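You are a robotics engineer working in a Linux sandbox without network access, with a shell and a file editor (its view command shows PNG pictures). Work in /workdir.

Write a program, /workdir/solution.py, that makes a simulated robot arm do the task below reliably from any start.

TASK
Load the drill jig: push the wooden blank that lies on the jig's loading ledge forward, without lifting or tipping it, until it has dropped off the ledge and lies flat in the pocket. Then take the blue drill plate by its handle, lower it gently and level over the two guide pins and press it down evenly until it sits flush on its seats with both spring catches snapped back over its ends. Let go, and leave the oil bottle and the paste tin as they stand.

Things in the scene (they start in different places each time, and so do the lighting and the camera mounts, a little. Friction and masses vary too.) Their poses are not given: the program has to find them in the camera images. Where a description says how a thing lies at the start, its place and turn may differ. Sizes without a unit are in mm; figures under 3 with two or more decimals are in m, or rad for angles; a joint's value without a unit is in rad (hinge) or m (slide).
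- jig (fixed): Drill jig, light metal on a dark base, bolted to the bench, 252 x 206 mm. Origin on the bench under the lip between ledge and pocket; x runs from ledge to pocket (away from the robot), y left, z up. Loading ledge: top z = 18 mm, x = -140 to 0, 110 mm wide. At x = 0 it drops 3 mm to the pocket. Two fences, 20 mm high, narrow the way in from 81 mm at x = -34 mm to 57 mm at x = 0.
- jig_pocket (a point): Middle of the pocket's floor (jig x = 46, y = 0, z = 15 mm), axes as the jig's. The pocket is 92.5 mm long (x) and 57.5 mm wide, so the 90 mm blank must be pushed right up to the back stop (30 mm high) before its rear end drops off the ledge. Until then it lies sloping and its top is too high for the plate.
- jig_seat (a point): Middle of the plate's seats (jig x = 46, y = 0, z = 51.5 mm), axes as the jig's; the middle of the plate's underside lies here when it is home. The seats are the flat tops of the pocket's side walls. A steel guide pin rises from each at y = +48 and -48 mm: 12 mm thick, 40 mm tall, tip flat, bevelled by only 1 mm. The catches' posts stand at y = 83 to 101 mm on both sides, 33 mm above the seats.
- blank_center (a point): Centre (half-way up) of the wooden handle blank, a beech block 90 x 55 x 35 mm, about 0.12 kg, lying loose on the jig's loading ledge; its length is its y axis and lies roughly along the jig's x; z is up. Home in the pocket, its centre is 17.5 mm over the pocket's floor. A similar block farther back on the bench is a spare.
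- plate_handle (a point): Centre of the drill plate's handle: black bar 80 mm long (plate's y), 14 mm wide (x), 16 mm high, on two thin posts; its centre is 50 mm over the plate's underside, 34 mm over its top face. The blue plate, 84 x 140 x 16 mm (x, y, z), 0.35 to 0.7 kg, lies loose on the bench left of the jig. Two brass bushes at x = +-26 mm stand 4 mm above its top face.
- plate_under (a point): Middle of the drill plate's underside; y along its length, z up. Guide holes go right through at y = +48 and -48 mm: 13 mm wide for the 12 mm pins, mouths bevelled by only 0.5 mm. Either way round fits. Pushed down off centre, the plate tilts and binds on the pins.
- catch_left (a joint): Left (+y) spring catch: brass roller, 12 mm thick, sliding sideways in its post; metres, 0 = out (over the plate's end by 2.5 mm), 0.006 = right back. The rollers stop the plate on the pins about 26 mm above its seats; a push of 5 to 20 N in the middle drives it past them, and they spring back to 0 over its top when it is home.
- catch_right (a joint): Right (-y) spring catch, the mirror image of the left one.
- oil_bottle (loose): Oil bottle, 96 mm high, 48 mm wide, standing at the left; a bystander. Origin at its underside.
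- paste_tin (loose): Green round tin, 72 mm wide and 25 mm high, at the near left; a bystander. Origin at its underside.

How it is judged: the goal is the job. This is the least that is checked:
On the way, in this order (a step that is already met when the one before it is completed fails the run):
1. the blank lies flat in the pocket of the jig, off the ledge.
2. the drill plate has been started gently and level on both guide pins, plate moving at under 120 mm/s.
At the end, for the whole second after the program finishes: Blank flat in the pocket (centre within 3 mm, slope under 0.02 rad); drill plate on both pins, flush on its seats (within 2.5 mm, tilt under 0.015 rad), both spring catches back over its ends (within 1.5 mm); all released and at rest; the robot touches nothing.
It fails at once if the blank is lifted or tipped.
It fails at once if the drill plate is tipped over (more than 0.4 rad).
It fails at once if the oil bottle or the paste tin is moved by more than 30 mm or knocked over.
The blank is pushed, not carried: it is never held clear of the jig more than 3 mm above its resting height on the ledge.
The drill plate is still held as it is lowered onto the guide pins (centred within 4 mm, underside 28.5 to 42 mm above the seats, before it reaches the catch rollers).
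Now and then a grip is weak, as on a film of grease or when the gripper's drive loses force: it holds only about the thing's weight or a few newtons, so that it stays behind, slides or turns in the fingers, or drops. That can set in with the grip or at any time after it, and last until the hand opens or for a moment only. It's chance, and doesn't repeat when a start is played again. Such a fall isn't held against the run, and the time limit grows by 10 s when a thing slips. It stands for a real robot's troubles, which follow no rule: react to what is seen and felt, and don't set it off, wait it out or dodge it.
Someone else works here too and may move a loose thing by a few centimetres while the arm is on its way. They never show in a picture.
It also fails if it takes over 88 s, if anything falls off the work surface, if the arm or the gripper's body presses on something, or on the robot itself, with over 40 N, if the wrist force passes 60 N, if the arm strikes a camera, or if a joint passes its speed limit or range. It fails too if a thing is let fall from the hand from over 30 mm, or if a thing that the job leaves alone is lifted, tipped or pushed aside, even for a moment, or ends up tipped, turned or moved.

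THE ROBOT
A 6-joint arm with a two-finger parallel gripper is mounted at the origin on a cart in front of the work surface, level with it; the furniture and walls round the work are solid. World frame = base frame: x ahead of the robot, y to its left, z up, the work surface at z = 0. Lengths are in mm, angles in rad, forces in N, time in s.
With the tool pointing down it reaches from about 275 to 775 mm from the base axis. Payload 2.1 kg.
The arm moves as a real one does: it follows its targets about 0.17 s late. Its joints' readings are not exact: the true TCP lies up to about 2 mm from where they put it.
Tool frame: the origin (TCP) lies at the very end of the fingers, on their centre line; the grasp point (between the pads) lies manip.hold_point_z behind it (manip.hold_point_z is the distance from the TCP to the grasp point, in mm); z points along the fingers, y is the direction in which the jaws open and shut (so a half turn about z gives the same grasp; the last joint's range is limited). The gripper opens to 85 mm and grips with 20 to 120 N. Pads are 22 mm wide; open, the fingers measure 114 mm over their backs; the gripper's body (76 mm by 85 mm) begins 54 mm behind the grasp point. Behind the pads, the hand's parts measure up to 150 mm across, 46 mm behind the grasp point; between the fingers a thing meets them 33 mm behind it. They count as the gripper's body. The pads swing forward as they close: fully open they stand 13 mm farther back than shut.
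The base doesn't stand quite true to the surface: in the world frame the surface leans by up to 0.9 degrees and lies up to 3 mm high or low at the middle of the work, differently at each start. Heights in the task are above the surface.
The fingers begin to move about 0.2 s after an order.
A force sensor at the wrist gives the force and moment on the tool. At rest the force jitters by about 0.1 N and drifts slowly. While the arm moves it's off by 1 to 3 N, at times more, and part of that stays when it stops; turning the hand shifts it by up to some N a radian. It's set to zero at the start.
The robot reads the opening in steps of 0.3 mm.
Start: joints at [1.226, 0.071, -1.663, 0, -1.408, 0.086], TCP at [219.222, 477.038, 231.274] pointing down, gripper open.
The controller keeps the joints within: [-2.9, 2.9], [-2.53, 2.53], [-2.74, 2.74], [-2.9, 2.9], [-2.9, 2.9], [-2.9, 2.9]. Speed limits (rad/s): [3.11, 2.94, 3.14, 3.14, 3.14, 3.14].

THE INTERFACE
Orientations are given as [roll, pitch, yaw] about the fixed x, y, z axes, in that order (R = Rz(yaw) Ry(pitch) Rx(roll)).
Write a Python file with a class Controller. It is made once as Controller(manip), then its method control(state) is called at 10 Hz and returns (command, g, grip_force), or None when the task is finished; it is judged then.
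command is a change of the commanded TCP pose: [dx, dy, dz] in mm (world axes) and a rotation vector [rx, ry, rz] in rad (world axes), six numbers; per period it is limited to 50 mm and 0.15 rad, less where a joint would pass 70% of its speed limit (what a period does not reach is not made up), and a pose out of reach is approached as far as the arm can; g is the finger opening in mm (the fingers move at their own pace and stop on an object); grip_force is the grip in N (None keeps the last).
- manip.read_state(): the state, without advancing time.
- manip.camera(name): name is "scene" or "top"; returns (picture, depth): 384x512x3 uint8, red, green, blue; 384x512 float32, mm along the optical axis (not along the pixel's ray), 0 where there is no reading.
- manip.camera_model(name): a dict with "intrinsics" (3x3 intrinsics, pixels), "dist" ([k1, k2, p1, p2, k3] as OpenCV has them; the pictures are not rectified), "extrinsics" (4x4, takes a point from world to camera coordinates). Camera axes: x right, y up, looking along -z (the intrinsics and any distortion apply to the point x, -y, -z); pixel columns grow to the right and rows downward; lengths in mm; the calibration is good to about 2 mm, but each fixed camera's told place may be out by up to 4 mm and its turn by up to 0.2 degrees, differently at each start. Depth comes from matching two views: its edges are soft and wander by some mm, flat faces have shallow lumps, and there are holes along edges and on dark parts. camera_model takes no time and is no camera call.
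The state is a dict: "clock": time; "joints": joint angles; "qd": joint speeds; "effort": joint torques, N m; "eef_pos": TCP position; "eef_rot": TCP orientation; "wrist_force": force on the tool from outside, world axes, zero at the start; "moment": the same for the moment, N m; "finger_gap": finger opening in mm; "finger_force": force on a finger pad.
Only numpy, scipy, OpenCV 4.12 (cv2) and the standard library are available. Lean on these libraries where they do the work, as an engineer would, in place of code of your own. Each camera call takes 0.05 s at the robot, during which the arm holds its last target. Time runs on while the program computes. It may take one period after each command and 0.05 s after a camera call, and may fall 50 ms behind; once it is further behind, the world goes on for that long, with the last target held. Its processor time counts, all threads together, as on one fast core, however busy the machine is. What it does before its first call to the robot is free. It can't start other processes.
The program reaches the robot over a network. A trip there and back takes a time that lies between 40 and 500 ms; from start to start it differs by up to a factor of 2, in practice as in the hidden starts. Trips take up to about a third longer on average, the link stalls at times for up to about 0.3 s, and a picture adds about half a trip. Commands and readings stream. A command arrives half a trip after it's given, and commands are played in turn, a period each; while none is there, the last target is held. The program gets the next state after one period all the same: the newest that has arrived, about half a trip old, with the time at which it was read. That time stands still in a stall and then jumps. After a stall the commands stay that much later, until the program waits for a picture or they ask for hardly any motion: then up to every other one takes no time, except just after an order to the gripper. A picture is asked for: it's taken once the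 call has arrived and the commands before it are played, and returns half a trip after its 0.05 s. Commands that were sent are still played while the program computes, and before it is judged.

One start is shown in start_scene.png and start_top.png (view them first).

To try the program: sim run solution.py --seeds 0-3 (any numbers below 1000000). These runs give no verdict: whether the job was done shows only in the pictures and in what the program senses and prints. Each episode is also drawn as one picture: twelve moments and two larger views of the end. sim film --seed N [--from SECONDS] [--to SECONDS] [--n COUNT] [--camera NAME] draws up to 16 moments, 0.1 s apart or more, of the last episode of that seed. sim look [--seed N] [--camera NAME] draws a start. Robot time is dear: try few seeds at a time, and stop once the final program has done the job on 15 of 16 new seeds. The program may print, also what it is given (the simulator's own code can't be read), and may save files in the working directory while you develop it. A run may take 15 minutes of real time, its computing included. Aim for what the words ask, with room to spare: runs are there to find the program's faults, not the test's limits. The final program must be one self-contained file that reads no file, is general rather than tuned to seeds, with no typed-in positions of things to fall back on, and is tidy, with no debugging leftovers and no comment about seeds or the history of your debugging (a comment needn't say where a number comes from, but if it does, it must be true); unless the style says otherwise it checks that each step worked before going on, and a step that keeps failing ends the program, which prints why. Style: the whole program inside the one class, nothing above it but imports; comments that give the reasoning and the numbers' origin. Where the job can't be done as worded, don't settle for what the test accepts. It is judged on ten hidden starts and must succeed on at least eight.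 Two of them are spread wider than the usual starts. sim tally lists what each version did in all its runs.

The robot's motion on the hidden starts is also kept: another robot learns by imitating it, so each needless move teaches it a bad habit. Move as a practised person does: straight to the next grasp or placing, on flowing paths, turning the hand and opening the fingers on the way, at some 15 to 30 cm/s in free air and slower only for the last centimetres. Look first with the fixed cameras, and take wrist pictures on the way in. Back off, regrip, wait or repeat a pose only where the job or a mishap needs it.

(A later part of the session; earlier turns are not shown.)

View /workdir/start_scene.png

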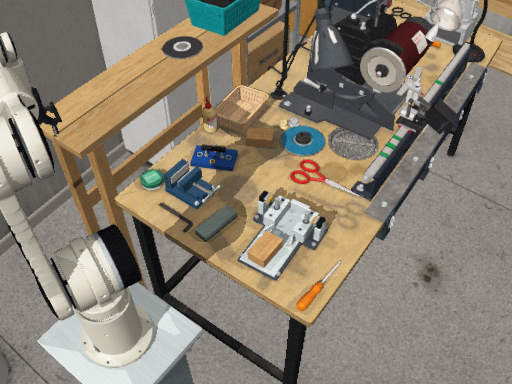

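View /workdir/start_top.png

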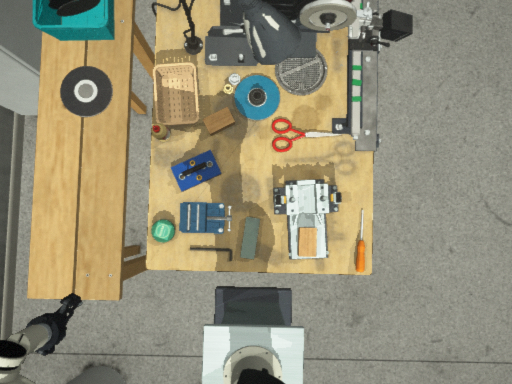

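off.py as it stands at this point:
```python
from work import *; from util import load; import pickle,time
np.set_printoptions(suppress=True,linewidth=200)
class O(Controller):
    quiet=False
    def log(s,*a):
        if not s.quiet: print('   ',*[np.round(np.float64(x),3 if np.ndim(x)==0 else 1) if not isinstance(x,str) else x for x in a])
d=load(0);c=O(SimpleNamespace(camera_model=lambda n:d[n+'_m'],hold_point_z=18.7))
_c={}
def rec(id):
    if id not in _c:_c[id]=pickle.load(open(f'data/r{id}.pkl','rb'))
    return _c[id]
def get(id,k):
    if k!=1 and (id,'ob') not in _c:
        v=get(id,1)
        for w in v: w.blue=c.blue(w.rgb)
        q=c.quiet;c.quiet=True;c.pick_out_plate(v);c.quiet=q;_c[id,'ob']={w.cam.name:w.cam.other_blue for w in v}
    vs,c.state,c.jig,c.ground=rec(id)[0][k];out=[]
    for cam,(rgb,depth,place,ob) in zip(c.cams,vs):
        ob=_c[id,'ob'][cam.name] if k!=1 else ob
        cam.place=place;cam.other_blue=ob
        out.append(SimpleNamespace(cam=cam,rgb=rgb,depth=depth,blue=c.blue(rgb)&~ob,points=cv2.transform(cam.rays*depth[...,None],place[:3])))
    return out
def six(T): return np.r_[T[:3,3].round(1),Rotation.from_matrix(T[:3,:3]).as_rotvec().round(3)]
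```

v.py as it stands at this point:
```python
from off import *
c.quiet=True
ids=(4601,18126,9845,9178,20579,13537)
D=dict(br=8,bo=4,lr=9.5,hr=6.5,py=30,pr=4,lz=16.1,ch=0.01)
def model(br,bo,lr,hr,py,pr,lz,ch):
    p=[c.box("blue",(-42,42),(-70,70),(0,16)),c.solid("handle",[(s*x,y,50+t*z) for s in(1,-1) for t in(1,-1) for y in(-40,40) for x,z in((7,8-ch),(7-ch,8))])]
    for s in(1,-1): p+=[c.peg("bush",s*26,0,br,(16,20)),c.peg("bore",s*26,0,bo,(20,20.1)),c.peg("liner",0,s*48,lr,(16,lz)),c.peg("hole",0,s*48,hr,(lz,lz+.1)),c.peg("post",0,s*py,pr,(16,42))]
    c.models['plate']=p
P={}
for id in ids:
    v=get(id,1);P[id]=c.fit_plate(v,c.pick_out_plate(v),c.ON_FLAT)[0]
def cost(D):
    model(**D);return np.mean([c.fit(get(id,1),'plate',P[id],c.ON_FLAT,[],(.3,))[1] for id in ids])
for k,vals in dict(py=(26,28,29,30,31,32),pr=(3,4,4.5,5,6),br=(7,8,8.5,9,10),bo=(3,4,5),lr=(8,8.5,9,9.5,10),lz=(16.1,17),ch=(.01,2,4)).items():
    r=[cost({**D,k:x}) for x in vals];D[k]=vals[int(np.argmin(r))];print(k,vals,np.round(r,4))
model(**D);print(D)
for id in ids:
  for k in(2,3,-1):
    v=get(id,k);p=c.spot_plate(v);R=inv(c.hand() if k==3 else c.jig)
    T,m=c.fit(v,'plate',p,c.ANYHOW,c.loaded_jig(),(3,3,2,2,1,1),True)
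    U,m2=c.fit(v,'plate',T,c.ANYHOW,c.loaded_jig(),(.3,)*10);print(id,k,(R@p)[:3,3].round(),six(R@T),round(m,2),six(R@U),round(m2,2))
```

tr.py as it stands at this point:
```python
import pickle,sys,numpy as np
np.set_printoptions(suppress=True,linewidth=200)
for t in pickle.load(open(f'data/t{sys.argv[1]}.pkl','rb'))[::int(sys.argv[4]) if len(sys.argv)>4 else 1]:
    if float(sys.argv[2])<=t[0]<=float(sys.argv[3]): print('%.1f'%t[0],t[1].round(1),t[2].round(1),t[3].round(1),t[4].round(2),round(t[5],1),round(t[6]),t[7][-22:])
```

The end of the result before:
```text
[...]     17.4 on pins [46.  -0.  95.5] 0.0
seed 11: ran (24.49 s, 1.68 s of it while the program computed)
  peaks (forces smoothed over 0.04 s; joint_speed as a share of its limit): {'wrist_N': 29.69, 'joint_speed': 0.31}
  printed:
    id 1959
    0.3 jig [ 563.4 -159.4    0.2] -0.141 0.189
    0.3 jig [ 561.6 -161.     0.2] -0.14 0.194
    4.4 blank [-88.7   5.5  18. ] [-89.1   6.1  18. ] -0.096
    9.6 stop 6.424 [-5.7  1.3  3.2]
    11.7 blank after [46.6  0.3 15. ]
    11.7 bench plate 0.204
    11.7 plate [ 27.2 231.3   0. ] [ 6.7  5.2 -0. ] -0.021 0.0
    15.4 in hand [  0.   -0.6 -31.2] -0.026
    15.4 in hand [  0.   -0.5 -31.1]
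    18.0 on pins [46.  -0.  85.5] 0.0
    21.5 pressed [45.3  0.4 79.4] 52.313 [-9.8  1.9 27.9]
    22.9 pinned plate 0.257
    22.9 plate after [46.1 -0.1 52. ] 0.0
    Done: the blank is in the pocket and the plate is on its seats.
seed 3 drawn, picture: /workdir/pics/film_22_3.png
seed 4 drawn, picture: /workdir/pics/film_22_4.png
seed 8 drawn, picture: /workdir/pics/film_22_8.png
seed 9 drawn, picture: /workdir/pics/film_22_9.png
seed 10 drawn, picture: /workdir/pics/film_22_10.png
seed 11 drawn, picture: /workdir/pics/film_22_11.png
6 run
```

```bash
cd /workdir; cat > v.py <<'E'
from off import *
cols=[];c.quiet=True
for id,k,z in((7727,3,120),(7727,4,60),(3996,3,120),(11141,3,120),(11141,4,60)):
    v=get(id,k);col=[]
    for w in v:
      u,vv=c.project(w.cam,c.at_jig(46,0,z)[:3,3])[0].astype(int);win=np.s_[vv-65:vv+45,u-60:u+60]
      col+=[w.rgb[win][...,::-1],np.dstack([w.blue[win]*255,c.hand_outline(w.cam)[win]*150,w.cam.other_blue[win]*220])]
    cols.append(np.vstack(col))
cv2.imwrite('b.png',cv2.resize(np.hstack(cols).clip(0,255).astype('uint8'),None,fx=3,fy=3,interpolation=cv2.INTER_CUBIC))
E
python3 v.py; python3 tr.py 9845 11.5 16; python3 tr.py 7727 18.8 25 2;python3 tr.py 3996 12 15 2
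```

View /workdir/b.png

```text
11.9 [ 39.9 323.3  56.5] [ 37.5 320.1  74.6] [0.8 0.  0.4] [ 0.01 -0.03  0.  ] 70.0 0 e/close_on_handle/move
12.0 [ 40.2 323.6  44.5] [ 37.6 320.3  73.8] [ 0.7 -0.3  0.4] [ 0.   -0.02  0.  ] 70.0 0 e/close_on_handle/move
12.1 [ 40.2 323.6  34.6] [ 38.2 321.2  69.5] [ 0.5 -0.3  0.7] [ 0.01 -0.01  0.  ] 70.0 0 e/close_on_handle/move
12.2 [ 40.2 323.6  31.3] [ 39.4 322.6  60.2] [ 0.6  1.6 -0.3] [ 0.01 -0.01  0.  ] 70.0 0 e/close_on_handle/move
12.3 [ 40.2 323.6  31.3] [ 40.2 323.5  48.9] [0.9 0.4 1.4] [ 0.01 -0.02  0.01] 70.0 0 e_on_handle/hold_until
12.4 [ 40.2 323.6  31.3] [ 39.8 323.5  38.7] [-0.3 -0.  -0.8] [ 0.01 -0.01  0.  ] 70.0 0 e_on_handle/hold_until
12.5 [ 40.2 323.6  31.3] [ 39.7 323.4  33.3] [ 0.6 -0.4 -0.5] [ 0.01 -0.01  0.  ] 70.0 0 e_on_handle/hold_until
12.6 [ 40.2 323.6  31.3] [ 40.1 323.6  32.1] [0.1 0.4 0.1] [ 0.01 -0.01  0.  ] 69.3 0 e_on_handle/hold_until
12.7 [ 40.2 323.6  31.3] [ 40.4 323.7  32.1] [0.2 0.2 0.2] [-0.   -0.01  0.  ] 55.6 0 e_on_handle/hold_until
12.8 [ 40.2 323.6  31.3] [ 40.4 323.8  32. ] [0.3 0.1 0.2] [-0.   -0.01  0.  ] 40.5 0 e_on_handle/hold_until
12.9 [ 40.2 323.6  31.3] [ 40.4 323.7  31.9] [0.  0.  0.1] [-0.01 -0.01  0.  ] 25.5 0 e_on_handle/hold_until
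13.0 [ 40.2 323.6  37.3] [ 40.5 323.8  32.1] [-0.  -0.7 10.7] [-0.16  0.18 -0.05] 12.4 98 bring_to_pins/move
13.1 [ 40.2 323.6  49.3] [ 40.5 323.8  32.1] [-0.5 -0.4 11.2] [-0.09  0.21 -0.03] 12.4 98 bring_to_pins/move
13.2 [ 40.2 323.6  67.3] [ 40.5 323.8  32.1] [0.8 0.7 1.9] [ 0.09 -0.08 -0.07] 12.4 97 bring_to_pins/move
13.3 [ 40.2 323.6  91.3] [ 39.  323.2  33.8] [-1.1  0.8 -2.2] [ 0.01 -0.05 -0.  ] 13.4 25 bring_to_pins/move
13.4 [ 40.2 322.4 119.2] [ 38.8 323.   43.1] [ 0.3  1.  -1.2] [ 0.06  0.15 -0.03] 13.4 18 bring_to_pins/move
13.5 [ 40.4 308.6 142.8] [ 39.5 323.4  59.8] [ 0.1  0.5 -2.5] [ 0.05  0.19 -0.  ] 13.1 11 bring_to_pins/move
13.6 [ 40.6 300.2 157. ] [ 40.4 323.8  82.1] [-1.1  1.4 -1. ] [ 0.03 -0.03  0.  ] 0.3 0 ing_to_pins/brake/move
13.7 [ 40.7 294.9 166.1] [ 40.6 322.9 107.5] [-0.6 -0.2 -0.2] [ 0.06 -0.01 -0.01] 0.0 0 ing_to_pins/brake/move
13.8 [ 40.7 292.8 169.6] [ 40.9 315.7 131.8] [1.6 0.1 1.1] [ 0.02 -0.01  0.01] 0.0 0 ing_to_pins/brake/move
13.9 [ 40.7 292.8 169.6] [ 41.3 306.2 150.5] [ 0.2 -0.5  0. ] [-0.01 -0.01  0.  ] 0.0 0 bring_to_pins
14.0 [ 40.7 292.8 169.6] [ 40.4 293.3 168.7] [ 0.6  0.3 -0.4] [-0.02 -0.02  0.  ] 0.0 0 let_go/hold_until
14.5 [ 40.7 292.8 169.6] [ 40.5 293.2 169.1] [0.3 0.2 0.2] [ 0.02 -0.01 -0.  ] 0.0 0 let_go/hold_until
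14.6 [ 40.7 292.8 169.6] [ 40.6 293.1 169.4] [ 0.3  0.2 -0.1] [ 0.01 -0.02  0.01] 0.0 0 let_go/hold_until
14.7 [ 40.7 292.8 169.6] [ 40.6 293.1 169.6] [ 0.3  0.4 -0.1] [ 0.02 -0.02  0.01] 1.3 0 let_go/hold_until
14.8 [ 40.7 292.8 169.6] [ 40.7 293.  169.6] [0.6 0.3 0.1] [ 0.02 -0.03  0.01] 15.7 0 let_go/hold_until
14.9 [ 40.7 292.8 175.6] [ 40.7 292.9 169.7] [ 0.5  0.4 -0. ] [ 0.01 -0.01  0.01] 30.8 0 let_go/move
15.0 [ 40.7 292.8 187.6] [ 40.7 292.9 169.7] [ 0.4  0.3 -0.1] [ 0.01 -0.01  0.01] 44.6 0 let_go/move
15.1 [ 40.7 292.8 205.6] [ 40.6 292.8 170.1] [ 0.4  0.4 -0.6] [ 0.01 -0.01  0.01] 44.9 0 let_go/move
15.2 [ 40.7 292.8 219.8] [ 40.4 292.7 174. ] [ 0.9 -0.2 -0.9] [ 0.01 -0.02  0.  ] 44.9 0 let_go/move
15.3 [ 40.7 292.8 228. ] [ 40.5 292.8 183.6] [ 1.2  1.1 -0.8] [ 0.02 -0.    0.01] 44.9 0 let_go/move
15.4 [ 40.7 292.8 229.6] [ 40.9 292.9 197.3] [ 1.9 -0.8  0.1] [ 0. -0. -0.] 44.9 0 let_go/move
15.5 [ 40.7 294.  223.7] [ 40.7 292.7 229.2] [0.2 0.  0.4] [ 0.   -0.01 -0.  ] 44.9 0 look_from_over/move
19.0 [ 46.   -0.6 115.6] [ 46.   -0.3 119.8] [-0.8  2.1 -3.5] [ 0.33  0.36 -0.07] 12.1 98 press_home/press_home
19.2 [ 45.9  -0.5 114.4] [ 46.1  -0.3 118.6] [-1.6  1.8 -3.4] [ 0.39  0.44 -0.08] 12.1 98 press_home/press_home
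19.4 [ 45.9  -0.4 112.2] [ 46.   -0.3 116.4] [-0.6  2.1 -3.6] [ 0.36  0.37 -0.06] 12.1 98 press_home/press_home
19.6 [ 45.9  -0.4 111.2] [ 46.   -0.3 115.4] [-1.4  2.1 -3.5] [ 0.41  0.46 -0.08] 12.1 98 press_home/press_home
19.8 [ 45.9  -0.3 109.3] [ 46.   -0.3 113.5] [-1.5  2.2 -3.2] [ 0.41  0.43 -0.08] 12.1 98 press_home/press_home
20.0 [ 45.9  -0.2 107.9] [ 46.   -0.3 112.1] [-1.4  2.6 -3.2] [ 0.45  0.41 -0.08] 12.1 98 press_home/press_home
20.2 [ 45.8   0.1 106.9] [ 46.1  -0.1 111.1] [-3.1  6.9  3. ] [ 0.95  0.74 -0.13] 12.1 99 press_home/press_home
20.4 [ 45.6   0.4 105.8] [ 46.2  -0.1 110. ] [-3.7  3.4  6.3] [ 0.55  1.   -0.15] 12.1 99 press_home/press_home
20.6 [ 45.5   0.5 104.5] [ 46.3  -0.2 108.7] [-2.9  2.5  3.8] [ 0.53  0.71 -0.17] 12.1 99 press_home/press_home
20.8 [ 45.5   0.5 102.6] [ 46.   -0.1 106.8] [-0.6  1.  -1.1] [ 0.16  0.11 -0.06] 12.1 98 press_home/press_home
21.0 [ 45.5   0.5 101.2] [ 45.8   0.2 105.4] [ 1.1  0.2 -2.2] [ 0.02 -0.12 -0.03] 12.1 98 press_home/press_home
21.2 [45.5  0.5 99.6] [ 45.6   0.4 103.8] [ 0.6 -0.3 -2.2] [-0.02 -0.04 -0.05] 12.1 98 press_home/press_home
21.4 [45.5  0.5 98. ] [ 45.5   0.5 102.2] [ 0.1  0.  -2.8] [-0.04 -0.   -0.04] 12.1 98 press_home/press_home
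21.6 [45.5  0.5 96.5] [ 45.5   0.6 100.7] [ 0.3 -0.2 -2.4] [-0.06  0.04 -0.04] 12.1 98 press_home/press_home
21.8 [45.5  0.5 94.9] [45.6  0.6 99.1] [ 0.2 -0.3 -2.7] [-0.07  0.02 -0.04] 12.1 98 press_home/press_home
22.0 [45.5  0.5 93.4] [45.6  0.6 97.6] [ 0.1 -0.6 -2.2] [-0.07  0.01 -0.04] 12.1 98 press_home/press_home
22.2 [45.5  0.5 91.8] [45.6  0.7 96. ] [ 0.5 -0.8 -2.3] [-0.07  0.01 -0.04] 12.1 98 press_home/press_home
22.4 [45.5  0.5 90.3] [45.6  0.7 94.5] [ 0.3 -0.6 -2.5] [-0.08 -0.   -0.05] 12.1 98 press_home/press_home
22.6 [45.5  0.5 88.8] [45.6  0.7 93. ] [ 0.4  0.1 -2.7] [-0.06 -0.   -0.04] 12.1 98 press_home/press_home
22.8 [45.5  0.5 87.1] [45.6  0.7 91.3] [ 0.6 -0.6 -2.3] [-0.07  0.   -0.04] 12.1 98 press_home/press_home
23.0 [45.5  0.5 85.6] [45.5  0.7 89.8] [ 0.6 -0.4 -2.9] [-0.03 -0.02 -0.03] 12.1 98 press_home/press_home
23.2 [45.5  0.5 83.8] [45.4  0.8 88. ] [ 0.5 -0.2 -5.4] [-0.06 -0.03 -0.01] 12.1 98 press_home/press_home
23.4 [45.5  0.5 82.1] [45.3  0.8 86.3] [ 0.5 -0.5 -7.9] [-0.1   0.01  0.  ] 12.1 98 press_home/press_home
23.6 [45.5  0.5 81. ] [45.8  0.7 85.2] [ 0.4 -0.1 -3.8] [-0.04  0.02  0.01] 12.1 98 press_home/press_home
23.8 [45.4  0.5 80.5] [46.1  0.6 84.7] [-3.3  1.6 11.4] [ 0.09  0.87 -0.02] 12.1 100 press_home/press_home
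24.0 [46.2  0.6 84.7] [46.2  0.6 84.7] [-7.8  2.8 22.8] [ 0.31  1.69 -0.06] 12.1 102 let_go
24.2 [46.2  0.6 84.7] [46.2  0.6 84.6] [-10.    4.7  30.8] [ 0.59  2.13 -0.08] 12.1 103 let_go/hold_until
24.4 [46.2  0.6 90.7] [46.2  0.6 84.5] [-0.1  0.2 -0.8] [0.   0.04 0.  ] 20.4 0 let_go/move
24.6 [ 46.1   0.6 120.7] [46.1  0.8 84.7] [ 0.2 -0.1 -0.2] [-0.01  0.01  0.  ] 44.9 0 let_go/move
24.8 [ 46.1   0.6 143.1] [45.5  1.  93.2] [-1.1 -0.6 -1.5] [-0.   -0.01  0.01] 44.9 0 let_go/move
25.0 [ 46.1   0.6 144.7] [ 46.    0.9 144.4] [ 0.8 -0.1 -0.1] [0.01 0.   0.01] 44.9 0 
12.0 [118.7 320.3  31.3] [118.8 320.4  31.9] [-0.1  0.  -0.1] [-0. -0. -0.] 55.6 0 e_on_handle/hold_until
12.2 [118.7 320.3  31.3] [118.8 320.4  31.8] [-0.1 -0.2  0.1] [-0.01 -0.01 -0.01] 25.5 0 e_on_handle/hold_until
12.4 [118.7 320.3  49.3] [118.9 320.4  32. ] [-0.4 -0.7  7.9] [-0.07  0.18 -0.04] 12.1 98 bring_to_pins/move
12.6 [118.7 320.3  91.3] [117.7 320.   33.1] [ 0.1  0.1 -6.4] [ 0.04 -0.   -0.01] 12.1 97 bring_to_pins/move
12.8 [115.3 305.6 142.8] [117.7 320.3  57.9] [ 0.2 -0.6 -7.1] [ 0.03 -0.02 -0.02] 12.1 97 bring_to_pins/move
13.0 [103.3 252.5 150.8] [118.3 320.9  83.6] [ 1.1 -0.1 -4.4] [ 0.05 -0.02 -0.02] 12.1 97 bring_to_pins/move
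13.2 [ 90.9 197.9 150.8] [116.9 307.7 141.9] [ 1.4  1.6 -3.5] [ 0.2  -0.12 -0.  ] 12.1 98 bring_to_pins/move
13.4 [ 78.5 143.3 150.8] [107.  271.7 148. ] [-0.8 -0.4 -4.8] [ 0.07 -0.    0.01] 12.1 98 bring_to_pins/move
13.6 [ 66.1  88.7 150.8] [ 95.1 215.5 151.2] [ 0.1 -1.1 -4.7] [ 0.03 -0.   -0.01] 12.1 98 bring_to_pins/move
13.8 [ 54.5  37.3 150.8] [ 82.7 161.  151.3] [ 1.2 -1.5 -7.5] [ 0.03  0.   -0.01] 12.1 98 bring_to_pins/move
14.0 [ 47.5   6.8 150.8] [ 70.8 108.7 151.3] [-1.8 -0.7 -7.9] [ 0.01  0.   -0.01] 12.1 97 bring_to_pins/move
14.2 [ 46.    0.  150.8] [ 58.3  53.6 151.3] [ 0.7 -1.6 -6.3] [-0.06  0.02 -0.01] 12.1 97 bring_to_pins/move
14.4 [ 46.    5.  150.2] [ 46.1   0.9 150.9] [-0.4  0.2 -5.9] [-0.1   0.04 -0.  ] 12.1 97 ins/start_on_pins/move
```

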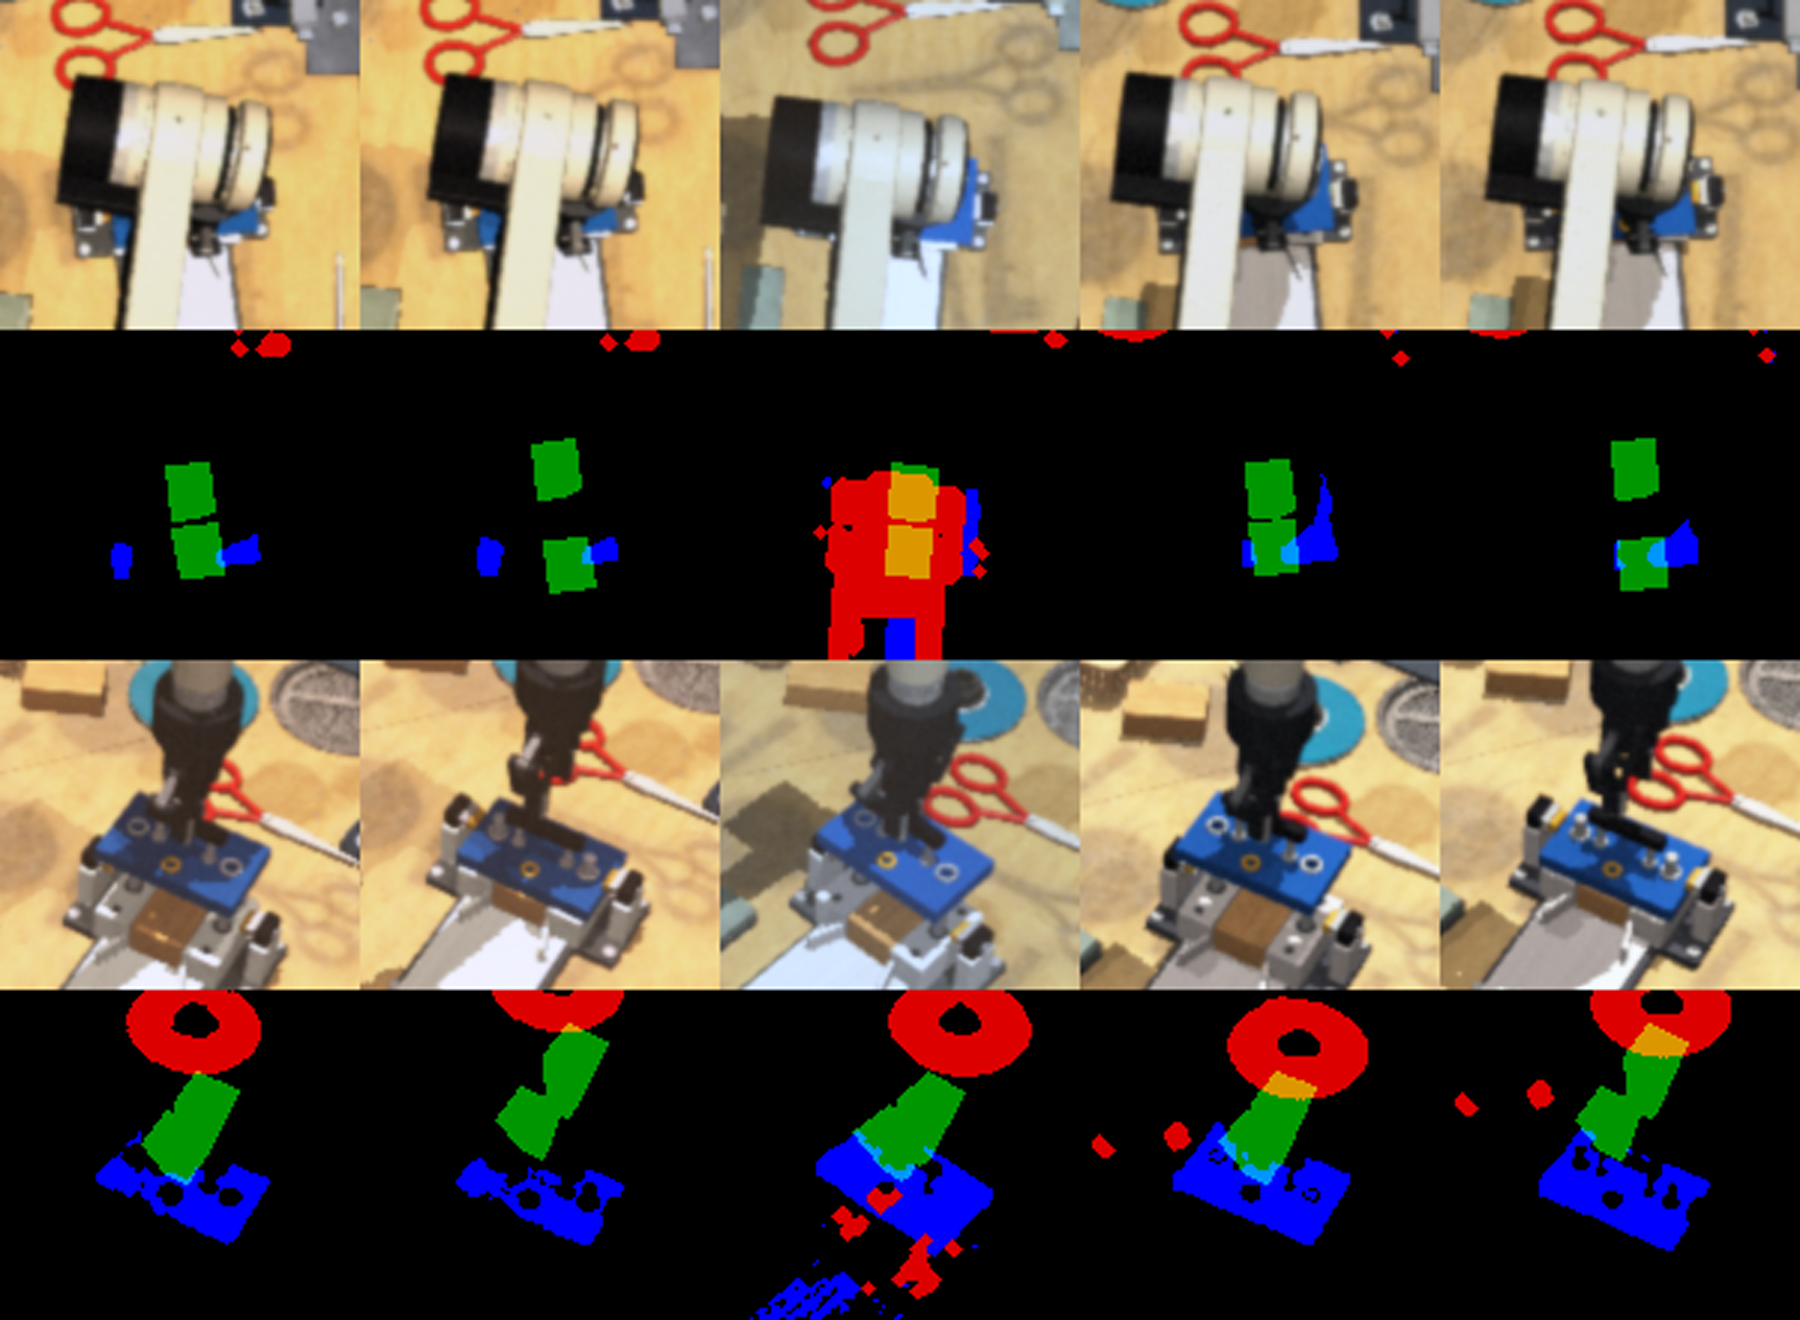

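```bash
cd /workdir; cat > v.py <<'E'
from off import *
c.quiet=True
ids=(4601,18126,9826,9845,9178,20579,13537,7727,11141,3996,1959)
S=lambda p:(p[...,2]-p[...,0])/(p[...,2]+p[...,0]+10)
def lab(w,items):
    b=None
    for n,T in items: b=c.render(w.cam,np.s_[0:384,0:512],n,T,b)
    return lambda m,ax=(0,1,2):cv2.erode(np.isin(b[1],[c.surfaces.get((m,a),-1) for a in ax]).all(0).astype('uint8'),np.ones((3,3)))>0
q=lambda x,p:np.percentile(x,p).round(2)
for id in ids:
    v=get(id,1);w=v[1];P=c.fit(v,'plate',c.pick_out_plate(v),c.ON_FLAT,[],(2,1,.5,.3))[0]
    L=lab(w,[('jig',c.jig),('plate',P)]);rgb=rec(id)[0][0][0][1][0];s=S(rgb)
    print(id,'start: plate',q(s[L('blue',(2,))],50),'side',q(s[L('blue',(0,1))],50),'metal',q(s[L('metal',(2,))],65),'side',q(s[L('metal',(0,1))],50),'base',q(s[L('base')],90),end=' | ')
    v=get(id,3 if id==3996 else -1);w=v[1];L=lab(w,c.loaded_jig()+[('plate',c.at_jig(46,0,119.5 if id==3996 else 51.5))]);s=S(w.rgb);f=~binary_dilation(c.hand_outline(w.cam),iterations=2)
    print('plate',q(s[L('blue')&f],[5,25,90]),'metal',q(s[L('metal')],[10,95]),'handle',q(s[L('handle')],80), 'r',q(w.rgb[L('blue')&f][:,0],[5,95]).round())
E
python3 v.py
```

```text
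Traceback (most recent call last):
  File "/workdir/v.py", line 13, in <module>
    print(id,'start: plate',q(s[L('blue',(2,))],50),'side',q(s[L('blue',(0,1))],50),'metal',q(s[L('metal',(2,))],65),'side',q(s[L('metal',(0,1))],50),'base',q(s[L('base')],90),end=' | ')
                                                           ~^^^^^^^^^^^^^^^^^^^^^^^
  File "/workdir/v.py", line 9, in <lambda>
    q=lambda x,p:np.percentile(x,p).round(2)
                 ~~~~~~~~~~~~~^^^^^
IndexError: index -1 is out of bounds for axis 0 with size 0
```

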